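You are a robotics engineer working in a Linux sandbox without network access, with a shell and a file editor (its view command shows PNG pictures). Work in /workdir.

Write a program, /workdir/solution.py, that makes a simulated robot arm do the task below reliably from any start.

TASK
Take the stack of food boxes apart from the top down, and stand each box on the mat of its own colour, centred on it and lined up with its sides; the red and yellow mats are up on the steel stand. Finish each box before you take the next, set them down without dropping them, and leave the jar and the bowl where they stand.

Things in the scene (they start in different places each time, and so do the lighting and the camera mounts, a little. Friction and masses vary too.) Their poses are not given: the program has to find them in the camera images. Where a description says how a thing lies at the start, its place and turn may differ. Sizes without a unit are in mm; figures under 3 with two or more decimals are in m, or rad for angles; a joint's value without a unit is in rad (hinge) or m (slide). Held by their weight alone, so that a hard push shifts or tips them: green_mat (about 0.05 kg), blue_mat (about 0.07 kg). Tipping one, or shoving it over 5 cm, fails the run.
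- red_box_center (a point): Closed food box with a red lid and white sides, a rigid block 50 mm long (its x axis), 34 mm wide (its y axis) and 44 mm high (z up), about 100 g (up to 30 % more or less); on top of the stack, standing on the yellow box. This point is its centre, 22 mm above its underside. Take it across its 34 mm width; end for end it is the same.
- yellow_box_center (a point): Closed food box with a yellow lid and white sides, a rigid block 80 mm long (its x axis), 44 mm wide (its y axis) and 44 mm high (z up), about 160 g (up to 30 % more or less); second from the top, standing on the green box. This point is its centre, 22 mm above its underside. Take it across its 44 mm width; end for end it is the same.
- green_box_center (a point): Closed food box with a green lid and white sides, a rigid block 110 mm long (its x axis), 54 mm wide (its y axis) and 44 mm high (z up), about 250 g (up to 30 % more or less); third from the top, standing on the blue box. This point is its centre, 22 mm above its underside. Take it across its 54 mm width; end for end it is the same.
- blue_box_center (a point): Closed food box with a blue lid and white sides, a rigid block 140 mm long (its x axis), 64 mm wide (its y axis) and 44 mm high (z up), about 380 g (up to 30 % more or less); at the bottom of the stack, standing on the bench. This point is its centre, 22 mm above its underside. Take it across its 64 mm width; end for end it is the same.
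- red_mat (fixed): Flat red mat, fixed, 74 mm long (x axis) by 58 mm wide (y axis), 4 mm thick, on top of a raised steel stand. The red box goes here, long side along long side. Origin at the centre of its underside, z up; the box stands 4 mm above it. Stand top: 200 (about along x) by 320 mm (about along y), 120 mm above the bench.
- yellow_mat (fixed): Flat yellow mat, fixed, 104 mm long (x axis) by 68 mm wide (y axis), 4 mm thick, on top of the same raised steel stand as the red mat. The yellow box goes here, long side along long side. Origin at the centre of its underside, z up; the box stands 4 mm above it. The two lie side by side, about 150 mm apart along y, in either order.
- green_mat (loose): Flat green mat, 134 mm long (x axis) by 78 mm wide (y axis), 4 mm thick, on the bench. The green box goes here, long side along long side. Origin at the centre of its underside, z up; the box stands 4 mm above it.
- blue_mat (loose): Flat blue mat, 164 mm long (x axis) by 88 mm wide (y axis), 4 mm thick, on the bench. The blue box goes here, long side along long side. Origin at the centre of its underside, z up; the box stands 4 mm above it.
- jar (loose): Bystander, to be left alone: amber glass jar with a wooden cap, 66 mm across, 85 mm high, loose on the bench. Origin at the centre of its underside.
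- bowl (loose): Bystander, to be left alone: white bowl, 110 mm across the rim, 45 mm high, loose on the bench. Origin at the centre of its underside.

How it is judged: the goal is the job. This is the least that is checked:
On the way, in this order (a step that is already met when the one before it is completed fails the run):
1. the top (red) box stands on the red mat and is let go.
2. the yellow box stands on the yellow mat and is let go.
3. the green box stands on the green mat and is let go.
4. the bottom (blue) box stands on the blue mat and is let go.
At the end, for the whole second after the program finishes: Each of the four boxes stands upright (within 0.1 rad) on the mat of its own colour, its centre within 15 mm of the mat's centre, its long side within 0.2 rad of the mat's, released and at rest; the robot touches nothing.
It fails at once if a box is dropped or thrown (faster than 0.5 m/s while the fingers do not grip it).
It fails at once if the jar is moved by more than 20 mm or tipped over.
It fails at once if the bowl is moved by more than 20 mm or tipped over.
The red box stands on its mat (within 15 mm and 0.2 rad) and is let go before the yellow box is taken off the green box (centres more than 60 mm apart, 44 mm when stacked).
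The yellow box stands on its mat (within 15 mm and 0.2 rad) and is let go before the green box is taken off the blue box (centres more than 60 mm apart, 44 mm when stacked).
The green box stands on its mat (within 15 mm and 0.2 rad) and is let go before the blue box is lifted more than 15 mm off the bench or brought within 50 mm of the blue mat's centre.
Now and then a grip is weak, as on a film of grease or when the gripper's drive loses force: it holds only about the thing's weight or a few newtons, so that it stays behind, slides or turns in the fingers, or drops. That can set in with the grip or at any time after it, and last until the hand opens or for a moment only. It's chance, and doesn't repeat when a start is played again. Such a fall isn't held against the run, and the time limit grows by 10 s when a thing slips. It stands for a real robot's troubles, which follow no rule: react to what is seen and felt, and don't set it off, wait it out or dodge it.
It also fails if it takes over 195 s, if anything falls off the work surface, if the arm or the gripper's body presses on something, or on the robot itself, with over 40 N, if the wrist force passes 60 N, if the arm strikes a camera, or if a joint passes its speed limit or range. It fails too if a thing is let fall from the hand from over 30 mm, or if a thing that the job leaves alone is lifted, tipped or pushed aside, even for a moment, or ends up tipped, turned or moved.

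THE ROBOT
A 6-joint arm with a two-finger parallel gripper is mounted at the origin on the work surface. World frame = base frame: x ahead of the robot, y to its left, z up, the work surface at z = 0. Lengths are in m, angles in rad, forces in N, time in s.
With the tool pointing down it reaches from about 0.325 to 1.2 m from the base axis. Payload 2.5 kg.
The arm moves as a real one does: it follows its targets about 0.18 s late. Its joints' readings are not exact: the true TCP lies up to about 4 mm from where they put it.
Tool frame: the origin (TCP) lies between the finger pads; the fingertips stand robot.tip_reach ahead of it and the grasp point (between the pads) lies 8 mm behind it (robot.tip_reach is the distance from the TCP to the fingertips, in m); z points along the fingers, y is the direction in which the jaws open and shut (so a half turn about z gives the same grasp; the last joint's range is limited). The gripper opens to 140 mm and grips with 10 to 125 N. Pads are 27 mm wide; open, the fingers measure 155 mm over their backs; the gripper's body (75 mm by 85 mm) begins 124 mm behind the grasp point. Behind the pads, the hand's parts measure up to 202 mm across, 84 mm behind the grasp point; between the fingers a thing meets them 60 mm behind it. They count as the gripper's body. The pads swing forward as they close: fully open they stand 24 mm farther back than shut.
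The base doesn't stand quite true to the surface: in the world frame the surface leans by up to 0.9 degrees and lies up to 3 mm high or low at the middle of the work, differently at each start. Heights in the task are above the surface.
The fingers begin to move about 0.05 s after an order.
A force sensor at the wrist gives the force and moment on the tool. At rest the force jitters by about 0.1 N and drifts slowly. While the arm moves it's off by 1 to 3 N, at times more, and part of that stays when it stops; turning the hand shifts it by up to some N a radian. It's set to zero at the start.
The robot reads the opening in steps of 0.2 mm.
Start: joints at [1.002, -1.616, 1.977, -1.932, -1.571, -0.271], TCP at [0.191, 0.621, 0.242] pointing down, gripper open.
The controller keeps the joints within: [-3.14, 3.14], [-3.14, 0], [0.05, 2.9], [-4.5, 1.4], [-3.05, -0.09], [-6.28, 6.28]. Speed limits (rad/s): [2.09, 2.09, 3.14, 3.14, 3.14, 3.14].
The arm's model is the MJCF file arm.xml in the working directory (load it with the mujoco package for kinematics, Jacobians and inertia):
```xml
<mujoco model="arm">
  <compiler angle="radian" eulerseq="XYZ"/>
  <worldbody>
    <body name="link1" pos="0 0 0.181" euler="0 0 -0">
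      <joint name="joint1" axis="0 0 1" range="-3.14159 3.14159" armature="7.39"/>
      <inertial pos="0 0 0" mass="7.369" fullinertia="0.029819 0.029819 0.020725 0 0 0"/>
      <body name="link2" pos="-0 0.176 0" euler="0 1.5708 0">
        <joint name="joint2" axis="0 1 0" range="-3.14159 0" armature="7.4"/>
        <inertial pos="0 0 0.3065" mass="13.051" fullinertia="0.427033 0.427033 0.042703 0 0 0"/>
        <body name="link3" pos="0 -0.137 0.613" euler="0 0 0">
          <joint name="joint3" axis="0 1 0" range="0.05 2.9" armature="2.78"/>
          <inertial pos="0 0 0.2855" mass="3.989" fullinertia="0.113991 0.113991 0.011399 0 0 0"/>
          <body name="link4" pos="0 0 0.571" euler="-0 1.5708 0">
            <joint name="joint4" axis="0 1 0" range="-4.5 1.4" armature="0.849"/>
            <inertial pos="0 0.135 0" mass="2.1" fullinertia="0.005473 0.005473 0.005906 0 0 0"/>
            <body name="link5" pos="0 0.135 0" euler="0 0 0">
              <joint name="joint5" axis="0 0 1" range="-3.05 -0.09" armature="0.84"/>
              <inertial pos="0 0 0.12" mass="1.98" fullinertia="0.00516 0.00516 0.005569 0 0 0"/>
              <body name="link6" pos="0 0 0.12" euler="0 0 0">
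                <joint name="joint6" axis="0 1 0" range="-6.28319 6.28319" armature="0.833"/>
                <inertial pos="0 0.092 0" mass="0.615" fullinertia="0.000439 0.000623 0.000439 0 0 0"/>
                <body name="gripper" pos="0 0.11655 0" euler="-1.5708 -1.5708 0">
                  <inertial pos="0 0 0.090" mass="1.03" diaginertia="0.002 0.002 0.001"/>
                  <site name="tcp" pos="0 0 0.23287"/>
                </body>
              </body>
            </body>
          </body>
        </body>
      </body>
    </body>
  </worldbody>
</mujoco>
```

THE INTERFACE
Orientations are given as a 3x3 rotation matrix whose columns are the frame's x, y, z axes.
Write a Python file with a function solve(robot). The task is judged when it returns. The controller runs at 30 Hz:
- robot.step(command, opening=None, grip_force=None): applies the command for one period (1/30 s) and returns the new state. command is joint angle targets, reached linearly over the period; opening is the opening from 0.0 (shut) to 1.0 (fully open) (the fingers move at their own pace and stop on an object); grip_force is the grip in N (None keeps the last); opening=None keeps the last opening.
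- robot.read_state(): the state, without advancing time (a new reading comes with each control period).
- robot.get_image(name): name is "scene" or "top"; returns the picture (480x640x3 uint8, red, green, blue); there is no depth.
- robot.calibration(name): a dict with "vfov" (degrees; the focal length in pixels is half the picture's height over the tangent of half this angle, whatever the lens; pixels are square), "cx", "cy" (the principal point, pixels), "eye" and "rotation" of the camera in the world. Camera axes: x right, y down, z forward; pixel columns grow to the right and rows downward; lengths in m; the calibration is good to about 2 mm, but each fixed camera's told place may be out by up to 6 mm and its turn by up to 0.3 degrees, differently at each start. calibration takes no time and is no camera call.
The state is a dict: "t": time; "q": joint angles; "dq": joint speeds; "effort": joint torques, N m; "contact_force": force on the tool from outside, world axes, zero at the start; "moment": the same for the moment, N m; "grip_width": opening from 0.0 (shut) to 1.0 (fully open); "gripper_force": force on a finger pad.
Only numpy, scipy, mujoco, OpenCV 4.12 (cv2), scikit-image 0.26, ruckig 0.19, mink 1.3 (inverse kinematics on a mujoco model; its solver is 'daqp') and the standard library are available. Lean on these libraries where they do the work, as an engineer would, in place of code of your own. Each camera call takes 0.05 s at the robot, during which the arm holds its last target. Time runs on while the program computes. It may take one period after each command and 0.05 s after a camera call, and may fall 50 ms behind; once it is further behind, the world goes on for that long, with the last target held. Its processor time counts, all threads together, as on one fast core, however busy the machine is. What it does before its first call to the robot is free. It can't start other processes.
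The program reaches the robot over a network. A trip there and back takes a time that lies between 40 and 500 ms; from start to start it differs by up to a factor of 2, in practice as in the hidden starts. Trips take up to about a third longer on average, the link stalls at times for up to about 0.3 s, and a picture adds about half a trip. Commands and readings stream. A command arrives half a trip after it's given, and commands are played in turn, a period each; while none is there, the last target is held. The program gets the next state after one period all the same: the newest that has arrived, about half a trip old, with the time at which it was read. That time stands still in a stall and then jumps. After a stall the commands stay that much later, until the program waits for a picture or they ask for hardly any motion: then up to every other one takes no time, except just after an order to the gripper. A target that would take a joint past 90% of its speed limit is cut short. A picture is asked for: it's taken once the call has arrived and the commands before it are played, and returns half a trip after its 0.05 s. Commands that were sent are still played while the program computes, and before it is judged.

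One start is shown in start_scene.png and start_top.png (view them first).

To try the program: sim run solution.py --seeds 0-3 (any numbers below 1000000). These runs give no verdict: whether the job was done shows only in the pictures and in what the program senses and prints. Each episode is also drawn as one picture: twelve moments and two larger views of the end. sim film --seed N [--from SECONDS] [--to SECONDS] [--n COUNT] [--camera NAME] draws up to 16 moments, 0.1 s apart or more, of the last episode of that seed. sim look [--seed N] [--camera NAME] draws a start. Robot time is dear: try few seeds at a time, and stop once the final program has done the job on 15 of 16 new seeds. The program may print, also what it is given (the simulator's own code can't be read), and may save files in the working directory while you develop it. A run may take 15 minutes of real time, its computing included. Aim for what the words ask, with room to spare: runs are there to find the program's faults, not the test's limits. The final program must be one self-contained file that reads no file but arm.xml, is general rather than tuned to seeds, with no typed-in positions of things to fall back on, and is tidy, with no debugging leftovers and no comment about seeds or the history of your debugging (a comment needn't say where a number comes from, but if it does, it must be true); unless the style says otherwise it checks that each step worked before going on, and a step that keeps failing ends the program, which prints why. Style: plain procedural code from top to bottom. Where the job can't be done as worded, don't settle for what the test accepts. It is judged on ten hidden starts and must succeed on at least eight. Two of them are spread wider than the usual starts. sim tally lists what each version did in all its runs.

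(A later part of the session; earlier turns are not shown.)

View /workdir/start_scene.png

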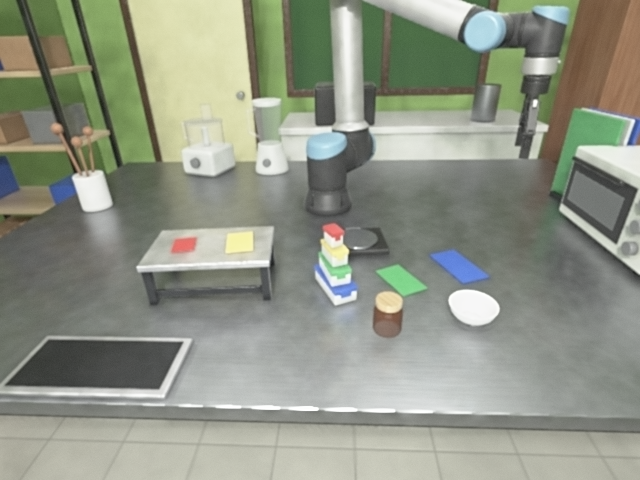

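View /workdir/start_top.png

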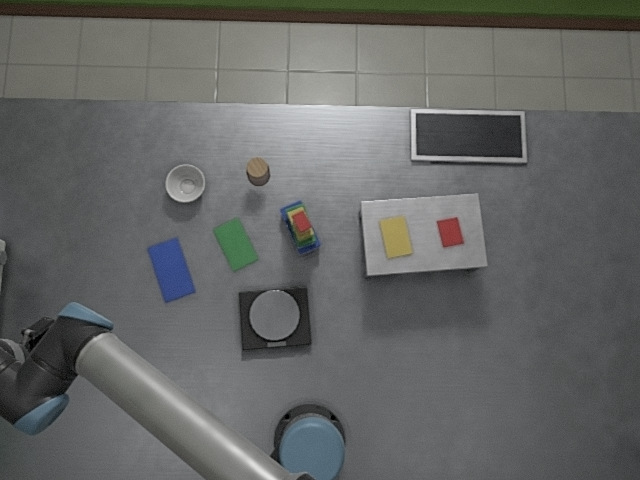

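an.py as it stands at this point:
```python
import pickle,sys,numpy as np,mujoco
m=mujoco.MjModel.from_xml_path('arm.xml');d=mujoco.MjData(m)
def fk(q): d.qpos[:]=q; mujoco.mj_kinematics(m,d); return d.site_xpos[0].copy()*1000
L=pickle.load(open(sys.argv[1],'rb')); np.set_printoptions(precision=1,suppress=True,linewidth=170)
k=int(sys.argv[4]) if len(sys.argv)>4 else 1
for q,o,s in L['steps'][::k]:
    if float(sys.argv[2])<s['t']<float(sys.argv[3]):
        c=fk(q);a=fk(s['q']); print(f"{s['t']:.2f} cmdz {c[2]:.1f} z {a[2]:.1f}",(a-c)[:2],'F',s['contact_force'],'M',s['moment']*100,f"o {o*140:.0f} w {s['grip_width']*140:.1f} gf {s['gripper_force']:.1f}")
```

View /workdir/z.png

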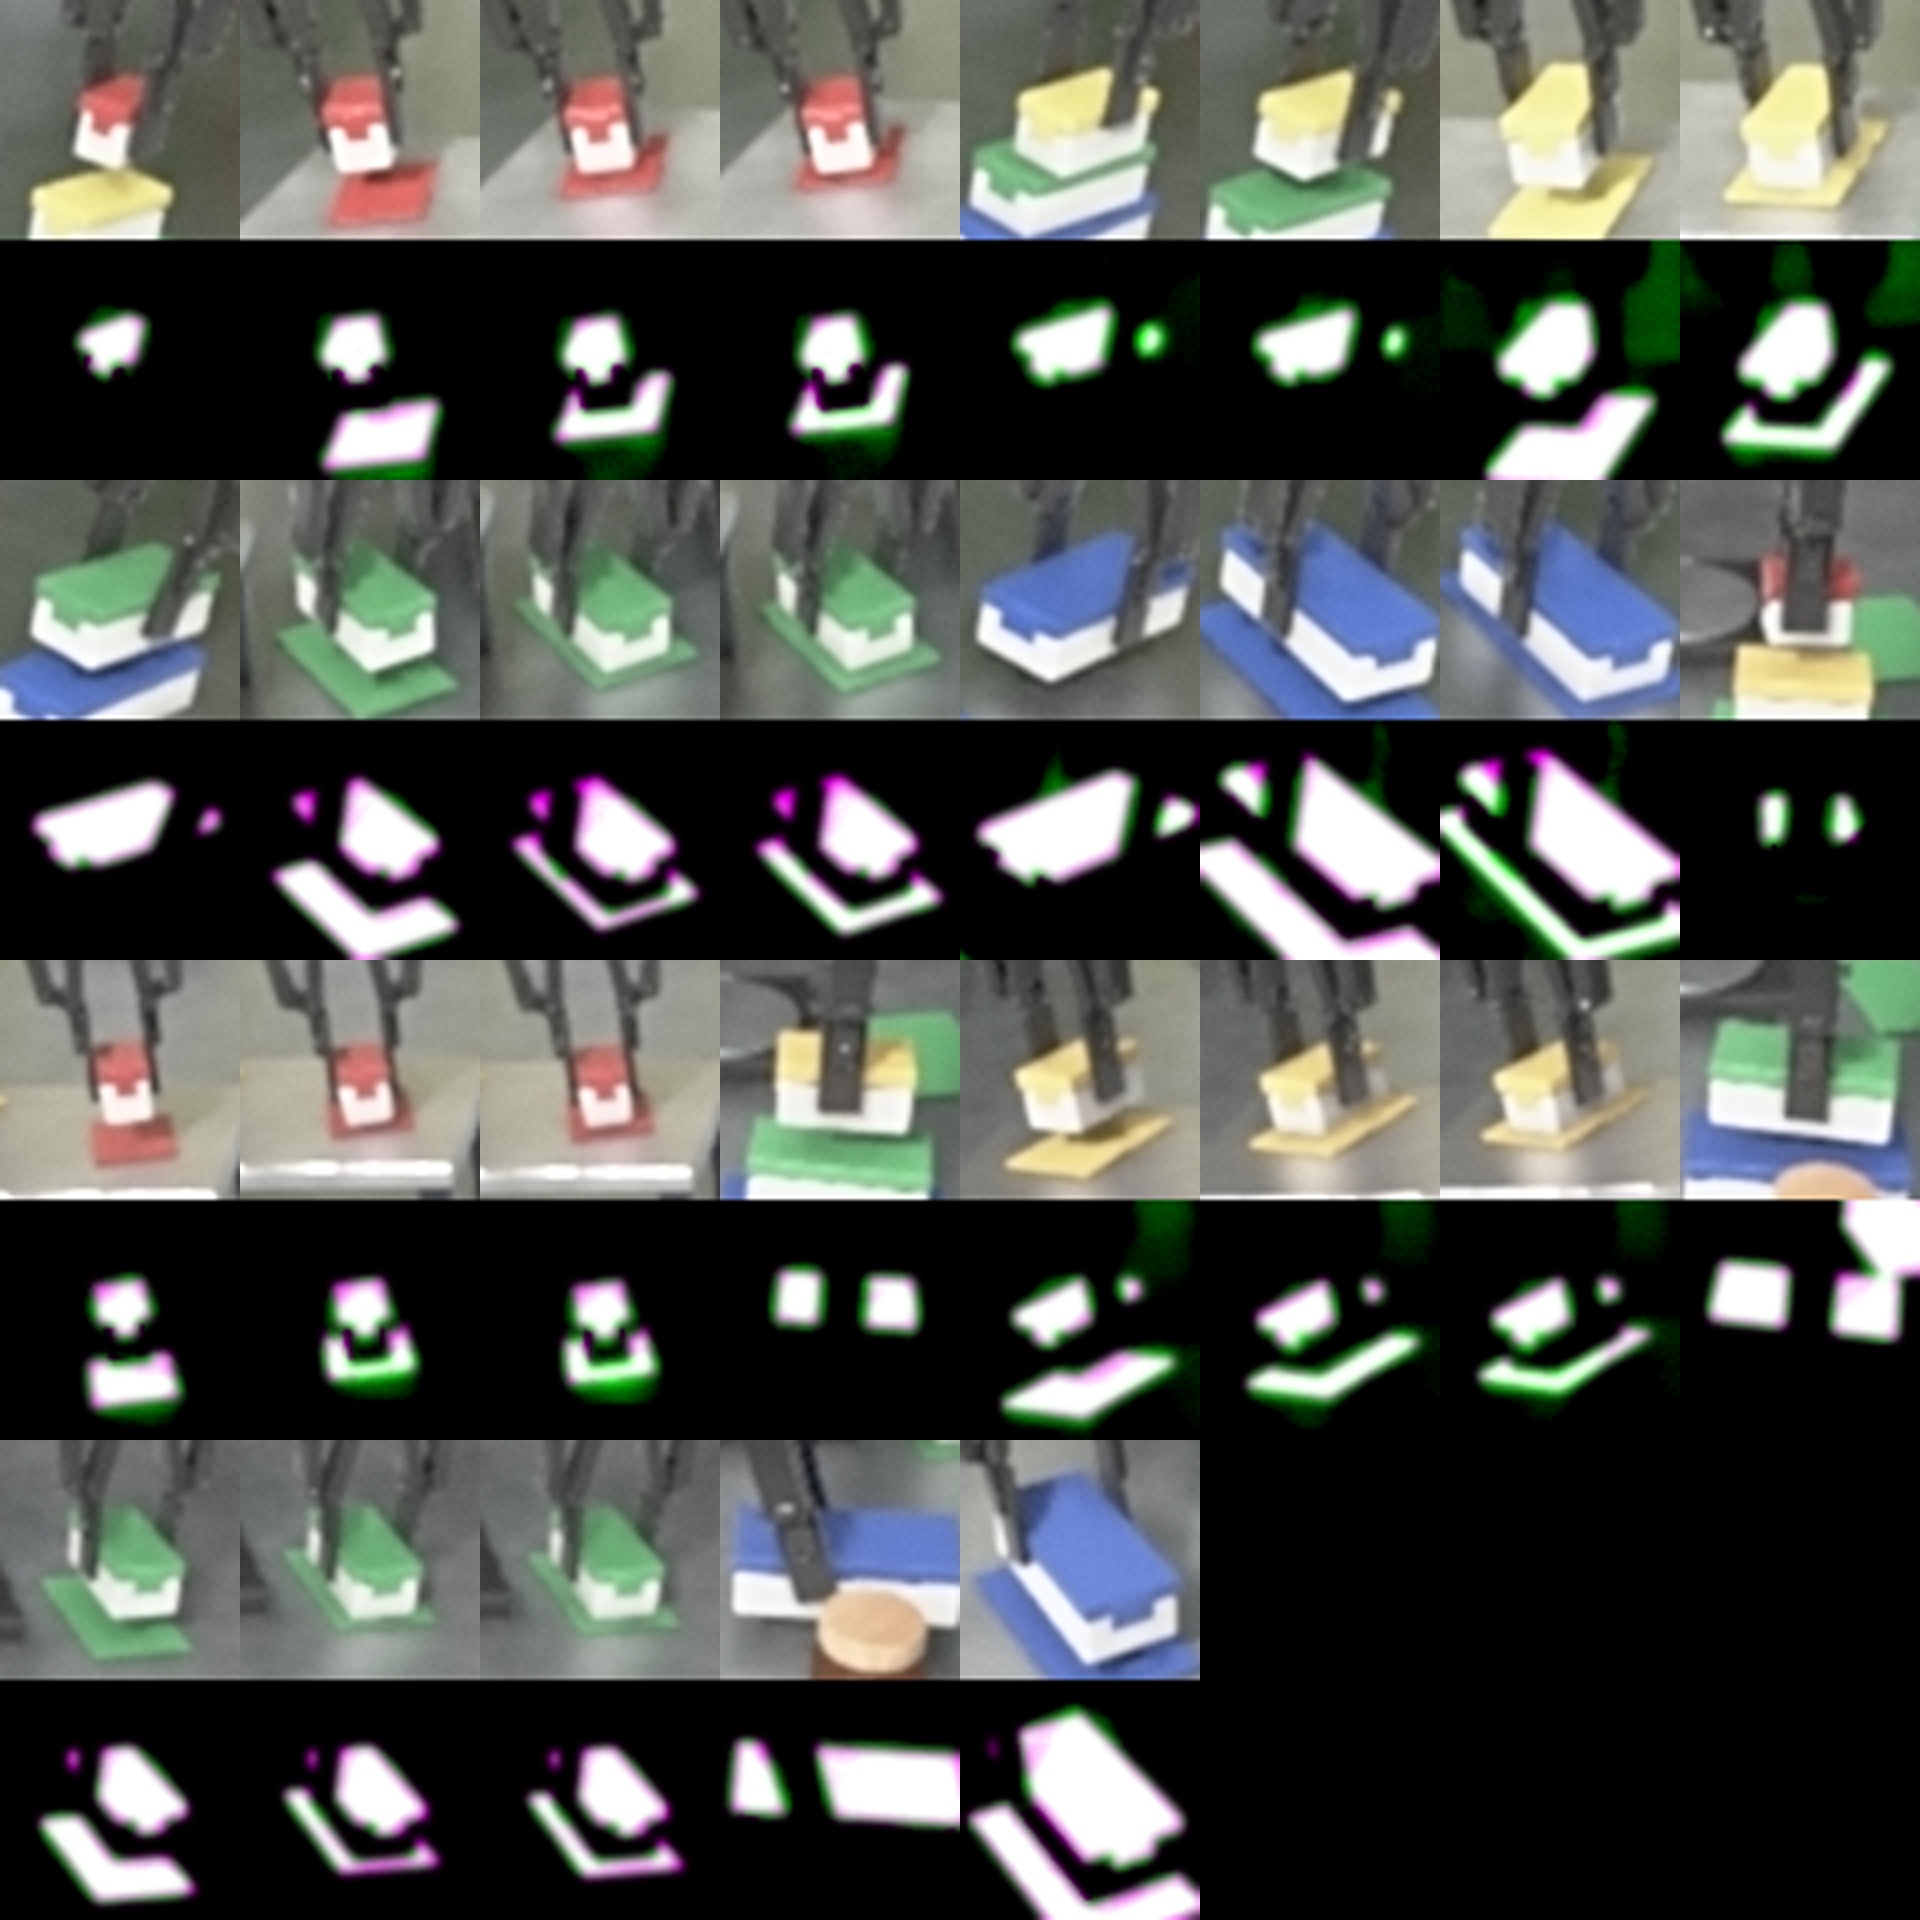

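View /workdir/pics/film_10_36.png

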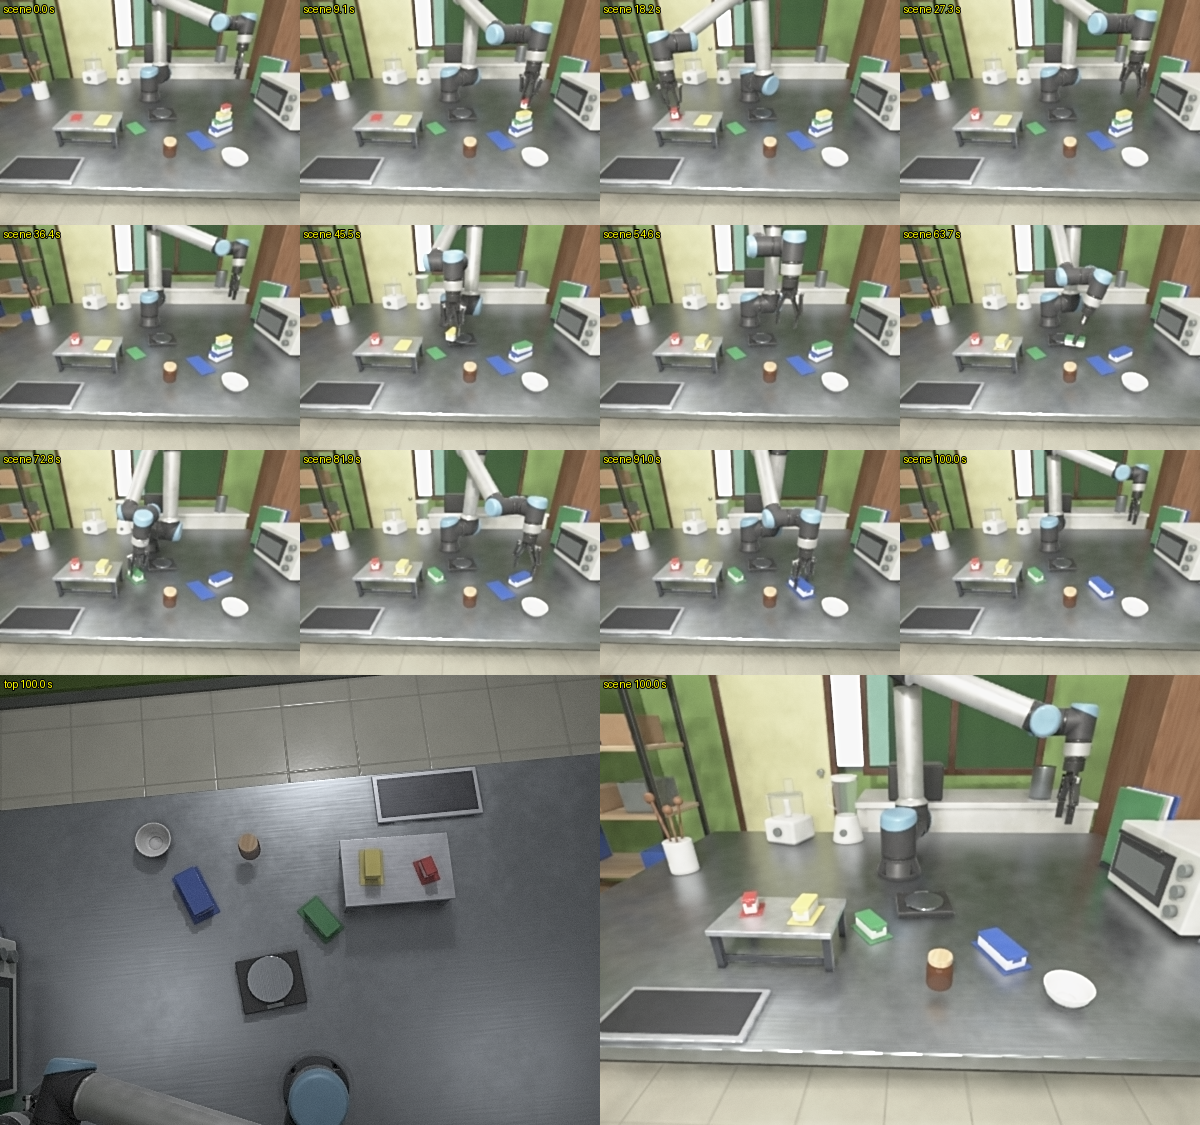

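```bash
cd /workdir; cat > gf.py <<'E'
import pickle,sys,numpy as np
for f in sys.argv[1:]:
    L=pickle.load(open(f,'rb')); print(f); last=0; line=''
    for q,o,s in L['steps']:
        g=s['gripper_force']
        if abs(g-last)>1.5:
            line+=f" {s['t']:.2f}:{g:.0f}/{s['grip_width']*140:.1f}"; last=g
            if g==0: print(line); line=''
E
python3 gf.py data/r_167*; python3 an.py data/r_16766329342432.pkl 6.9 8.4 1 | cut -c1-120;echo;  python3 an.py data/r_16759481190714.pkl 29.1 30.4 1| cut -c1-120
```

```text
data/r_16753302207764.pkl
 7.26:26/33.1 7.29:40/32.7 21.03:0/36.9
 29.26:40/42.7 37.42:42/42.7 42.12:16/43.7 42.14:0/46.7
 50.30:5/65.4 50.33:0/56.9
 50.38:40/52.7 59.46:42/52.7 60.62:40/52.7 62.88:42/52.7 64.08:19/53.7 64.12:0/60.7
data/r_16759481190714.pkl
 6.66:39/33.1 20.73:0/41.0
 29.14:40/42.7 29.40:14/43.5 29.43:10/43.7 29.67:9/43.7 29.71:44/42.5 43.88:0/44.8
 52.48:23/53.5 52.52:41/52.7 61.88:42/52.7 62.17:41/52.7 65.17:43/52.7 65.44:41/52.7 66.32:0/55.0 74.88:11/63.5 74.91:43/62.6 78.56:40/62.6 78.59:47/62.2 84.66:0/70.1
data/r_16766329342432.pkl
 6.77:40/32.9 8.34:47/32.5 20.91:23/33.5 20.93:0/36.5
 29.34:40/42.9 29.58:22/43.5 29.61:9/43.7 29.64:5/43.8 29.94:3/43.8 31.59:19/42.7 33.08:0/48.8
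 40.89:41/42.9 51.70:0/45.2
 59.94:41/52.7 70.43:42/52.7 75.12:0/58.6
 83.40:5/73.1 83.43:0/64.8 83.46:43/62.7 92.62:44/62.7 93.73:0/66.7
data/r_16769029444043.pkl
 7.47:40/32.9 13.47:25/33.3 13.50:18/33.5 13.54:14/33.6 17.81:0/35.9
 27.27:28/43.3 27.31:41/42.9 27.73:20/43.5 27.77:16/43.5 27.90:14/43.5 28.01:12/43.5 28.14:14/43.3 28.27:41/41.8 31.31:43/41.8 31.74:0/45.7
 40.73:26/43.3 40.77:41/42.9 48.12:43/42.9 48.30:41/42.9 49.16:15/43.7 49.18:0/48.8
 58.20:4/61.2 58.23:26/53.3 58.27:42/52.7 71.52:0/56.9
 80.16:42/62.7 90.80:0/68.6
6.92 cmdz 152.0 z 152.3 [0.2 0.1] F [0.2 0.3 2.4] M [-5.2 -1.6  0.3] o 0 w 32.9 gf 40.0
6.95 cmdz 152.2 z 152.3 [0.2 0.1] F [0.2 0.2 2.6] M [-5.3 -0.5 -0.4] o 0 w 32.9 gf 40.0
7.00 cmdz 152.6 z 152.3 [0.2 0.1] F [0.2 0.3 2.5] M [-6.6  2.2  0.9] o 0 w 32.9 gf 40.0
7.03 cmdz 153.4 z 152.3 [0.2 0.1] F [0.3 0.2 2.5] M [-6.2  0.6  1.2] o 0 w 32.9 gf 40.0
7.06 cmdz 154.5 z 152.3 [0.2 0.1] F [0.2 0.2 2.6] M [-6.3 -0.2  0.5] o 0 w 32.9 gf 40.0
7.09 cmdz 156.0 z 152.3 [0.1 0.1] F [0.  0.1 2.6] M [-5.8 -0.1  0.6] o 0 w 32.9 gf 40.0
7.13 cmdz 157.9 z 152.3 [0.1 0.1] F [0.2 0.4 2.5] M [-4.  -0.6  1.4] o 0 w 32.9 gf 40.0
7.17 cmdz 160.1 z 152.3 [0.1 0.1] F [0.5 0.4 1.9] M [ -1.1 -10.2   0.6] o 0 w 32.9 gf 40.0
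7.20 cmdz 162.6 z 152.3 [0.1 0.1] F [0.6 0.5 0.6] M [  4.7 -18.5   1.5] o 0 w 32.9 gf 39.9
7.23 cmdz 165.1 z 152.3 [-0.  0.] F [ 0.2  0.4 -0.7] M [-0.1 -6.3 -0.1] o 0 w 32.9 gf 39.7
7.26 cmdz 167.6 z 152.4 [-0.1 -0. ] F [ 0.1  0.2 -1.2] M [-0.4 -1.6  1.4] o 0 w 32.9 gf 39.6
7.30 cmdz 170.0 z 152.8 [-0.3 -0.1] F [ 0.2  0.3 -1.5] M [ 1.3 -1.8 -1.4] o 0 w 32.9 gf 39.6
7.33 cmdz 172.1 z 153.4 [-0.3 -0.1] F [ 0.3  0.3 -1.5] M [ 0.9 -1.1  0.7] o 0 w 32.9 gf 39.6
7.37 cmdz 173.8 z 154.3 [-0.3 -0.1] F [ 0.3  0.4 -1.1] M [ 1.6 -3.1  0.9] o 0 w 32.9 gf 39.6
7.40 cmdz 175.1 z 155.5 [-0.4 -0.1] F [ 0.4  0.3 -1.3] M [-0.5 -3.5  0.7] o 0 w 32.9 gf 39.6
7.43 cmdz 176.1 z 157.1 [-0.4 -0.1] F [ 0.5  0.1 -1.4] M [ 2.  -2.5  1. ] o 0 w 32.9 gf 39.6
7.46 cmdz 176.7 z 158.4 [-0.3 -0.1] F [ 0.5  0.1 -1.6] M [ 0.4 -2.8 -0.3] o 0 w 32.9 gf 39.6
7.49 cmdz 176.9 z 160.4 [-0.3 -0.1] F [ 0.8  0.4 -1.2] M [ 0.3 -3.8  1.5] o 0 w 32.9 gf 39.6
7.52 cmdz 177.0 z 162.0 [-0.3 -0.1] F [ 0.4  0.2 -1.4] M [ 0.9 -2.8 -0.2] o 0 w 32.9 gf 39.6
7.55 cmdz 177.0 z 164.1 [-0.2 -0.1] F [ 0.5  0.1 -0.8] M [ 1.5 -3.4  0.2] o 0 w 32.9 gf 39.6
7.60 cmdz 177.0 z 167.4 [-0.1 -0. ] F [ 0.1  0.4 -0.6] M [ 0.4 -4.2  0.5] o 0 w 32.9 gf 39.6
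7.63 cmdz 177.0 z 169.4 [-0.1 -0. ] F [-0.   0.7 -0.6] M [ 0.1 -4.5  1. ] o 0 w 32.9 gf 39.6
7.67 cmdz 177.0 z 171.1 [-0. -0.] F [ 0.4  0.2 -0.7] M [ 0.3 -2.9  0.2] o 0 w 32.9 gf 39.6
7.70 cmdz 177.0 z 172.6 [0. 0.] F [ 0.1  0.3 -0.7] M [ 2.3 -2.7 -0.3] o 0 w 32.9 gf 39.6
7.73 cmdz 177.0 z 173.9 [0. 0.] F [ 0.   0.6 -0.2] M [ 1.  -3.2  0.2] o 0 w 32.9 gf 39.6
7.75 cmdz 177.0 z 174.4 [0. 0.] F [ 0.   0.2 -0.2] M [-0.2 -4.   1.2] o 0 w 32.9 gf 39.6
7.78 cmdz 177.0 z 175.2 [0. 0.] F [ 0.2  0.4 -0.8] M [ 1.5 -2.9  1.5] o 0 w 32.9 gf 39.6
7.81 cmdz 177.0 z 175.6 [0. 0.] F [ 0.3  0.4 -0.6] M [ 1.  -3.5 -1. ] o 0 w 32.9 gf 39.6
7.84 cmdz 177.0 z 176.0 [0. 0.] F [ 0.1  0.5 -0.6] M [ 1.  -2.7  0.7] o 0 w 32.9 gf 39.6
7.88 cmdz 177.0 z 176.4 [0. 0.] F [ 0.2  0.4 -0.8] M [ 0.  -3.6  0.1] o 0 w 32.9 gf 39.6
7.92 cmdz 177.0 z 176.6 [0. 0.] F [ 0.3  0.2 -1. ] M [ 0.3 -4.4  1.1] o 0 w 32.9 gf 39.6
7.96 cmdz 177.0 z 176.7 [0. 0.] F [ 0.4  0.3 -1. ] M [ 0.1 -2.6 -0.9] o 0 w 32.9 gf 39.6
8.34 cmdz 177.0 z 176.9 [-0.1 -0. ] F [ 0.2  0.3 -0.9] M [-0.4 -3.3  0.6] o 0 w 32.5 gf 47.1
8.38 cmdz 177.1 z 176.9 [-0.1 -0. ] F [ 0.4  0.3 -0.9] M [ 1.5 -2.3 -0.1] o 0 w 32.5 gf 47.1

29.11 cmdz 109.1 z 109.1 [-0.  0.] F [ 0.1 -0.1  1.2] M [ 1.2 25.8 -1.7] o 0 w 46.9 gf 0.7
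29.14 cmdz 109.1 z 109.4 [ 0.3 -0. ] F [ 1.  -0.5  2.3] M [ -7.2 -17.1  -0.4] o 0 w 42.7 gf 40.0
29.16 cmdz 109.1 z 109.5 [ 0.4 -0. ] F [ 0.   0.  -1.7] M [ 1.6  1.8 -0.9] o 0 w 42.7 gf 40.0
29.19 cmdz 109.1 z 109.4 [ 0.2 -0. ] F [ 0.8 -0.1  1.1] M [ -4.3 -16.6   0.6] o 0 w 42.7 gf 40.1
29.23 cmdz 109.1 z 109.4 [ 0.2 -0. ] F [ 0.4 -0.1  2.4] M [ -3.3 -10.4   1.1] o 0 w 42.7 gf 40.3
29.27 cmdz 109.1 z 109.4 [ 0.2 -0. ] F [ 0.5 -0.1  2.2] M [ -4.5 -10.1  -0.1] o 0 w 42.7 gf 40.3
29.28 cmdz 109.3 z 109.4 [ 0.2 -0. ] F [0.4 0.  2.1] M [-3.7 -9.4  0.6] o 0 w 42.7 gf 40.3
29.32 cmdz 109.7 z 109.4 [ 0.2 -0. ] F [-0.2  0.1  2.7] M [1.9 5.7 0.4] o 0 w 42.7 gf 40.4
29.37 cmdz 110.5 z 109.3 [ 0.2 -0. ] F [ 0.1 -0.   2.4] M [-2.7 -1.6  3.6] o 0 w 42.7 gf 40.4
29.40 cmdz 111.6 z 109.3 [ 0.2 -0. ] F [0.4 0.1 0.2] M [ 1.2 -9.8 -0.4] o 0 w 43.5 gf 14.4
29.43 cmdz 113.1 z 109.3 [ 0.1 -0. ] F [ 0.3 -0.1  0.7] M [ -0.2 -17.    1.7] o 0 w 43.7 gf 10.4
29.45 cmdz 115.0 z 109.2 [ 0.1 -0. ] F [0.5 0.1 0.7] M [ -0.8 -13.7   0.9] o 0 w 43.7 gf 9.8
29.48 cmdz 117.2 z 109.2 [ 0.1 -0. ] F [ 0.4 -0.   0.5] M [  1.1 -14.8   1.5] o 0 w 43.7 gf 9.4
29.54 cmdz 119.7 z 109.3 [ 0. -0.] F [ 0.  -0.  -0.7] M [-0.3 -6.8  0.7] o 0 w 43.7 gf 9.2
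29.54 cmdz 122.2 z 109.3 [ 0. -0.] F [ 0.  -0.  -0.7] M [-0.3 -6.8  0.7] o 0 w 43.7 gf 9.2
29.54 cmdz 124.7 z 109.3 [ 0. -0.] F [ 0.  -0.  -0.7] M [-0.3 -6.8  0.7] o 0 w 43.7 gf 9.2
29.54 cmdz 127.1 z 109.3 [ 0. -0.] F [ 0.  -0.  -0.7] M [-0.3 -6.8  0.7] o 0 w 43.7 gf 9.2
29.67 cmdz 129.2 z 110.9 [-0.2 -0. ] F [-0.  -0.1 -1.3] M [-0.3 -4.7 -1. ] o 0 w 43.7 gf 8.8
29.71 cmdz 130.9 z 112.3 [-0.2 -0. ] F [ 0.3 -0.3 -0.4] M [ -2.4 -14.2   0.9] o 0 w 42.5 gf 44.5
29.74 cmdz 132.2 z 113.5 [-0.1 -0. ] F [-0.4  0.1 -0.7] M [ 0.9 -0.5  1.8] o 0 w 42.5 gf 44.5
29.77 cmdz 133.2 z 114.6 [-0.1 -0. ] F [-0.1  0.2 -1.3] M [ 1.8 -2.7  1.2] o 0 w 42.5 gf 44.5
29.81 cmdz 133.8 z 115.7 [-0.2 -0. ] F [-0.2 -0.1 -1.7] M [-0.1 -1.9 -0.8] o 0 w 42.5 gf 44.5
29.84 cmdz 134.0 z 117.1 [-0.2 -0. ] F [-0.3 -0.1 -1.7] M [-1.1  0.1 -0.3] o 0 w 42.5 gf 44.5
29.87 cmdz 134.1 z 118.3 [-0.2 -0. ] F [-0.5 -0.3 -1.8] M [-0.8 -2.1  0.4] o 0 w 42.5 gf 44.5
29.90 cmdz 134.1 z 120.2 [-0.2 -0. ] F [-0.   0.2 -1.4] M [-0.5 -0.7  0.9] o 0 w 42.5 gf 44.5
29.94 cmdz 134.1 z 122.7 [-0.2 -0. ] F [-0.1  0.6 -1.5] M [ 0.1 -0.9  0. ] o 0 w 42.5 gf 44.5
29.98 cmdz 134.1 z 124.7 [-0.1 -0. ] F [ 0.2  0.3 -1.1] M [ 0.3 -1.2 -1. ] o 0 w 42.5 gf 44.5
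30.01 cmdz 134.1 z 126.6 [-0.1 -0. ] F [-0.2  0.3 -1. ] M [ 0.1 -0.6  0.1] o 0 w 42.5 gf 44.5
30.03 cmdz 134.1 z 127.9 [-0.1 -0. ] F [ 0.2  0.3 -1.1] M [ 0.8 -1.6 -0.1] o 0 w 42.5 gf 44.5
30.07 cmdz 134.1 z 129.4 [-0.  0.] F [-0.1  0.3 -0.7] M [-1.2 -1.7 -0.3] o 0 w 42.5 gf 44.5
30.10 cmdz 134.1 z 130.7 [0. 0.] F [-0.1  0.1 -0.9] M [-1.1  0.1 -0.9] o 0 w 42.5 gf 44.5
30.13 cmdz 134.1 z 131.7 [0. 0.] F [-0.2 -0.  -1.2] M [-0.9 -2.3  0.2] o 0 w 42.5 gf 44.5
30.17 cmdz 134.1 z 132.4 [0. 0.] F [ 0.2  0.  -1.1] M [ 0.1 -1.2  1.2] o 0 w 42.5 gf 44.5
30.21 cmdz 134.1 z 133.0 [0. 0.] F [-0.  -0.1 -1.1] M [ 0.8 -0.4 -0.7] o 0 w 42.5 gf 44.5
30.24 cmdz 134.1 z 133.3 [-0.  0.] F [ 0.1  0.2 -1.1] M [-1.  -1.2  1.1] o 0 w 42.5 gf 44.5
30.27 cmdz 134.1 z 133.5 [-0.  0.] F [ 0.1  0.  -1.2] M [ 1.4 -0.1 -1. ] o 0 w 42.5 gf 44.5
30.31 cmdz 134.1 z 133.7 [-0.  0.] F [-0.   0.  -1.2] M [-0.6 -1.6 -0.6] o 0 w 42.5 gf 44.5
```

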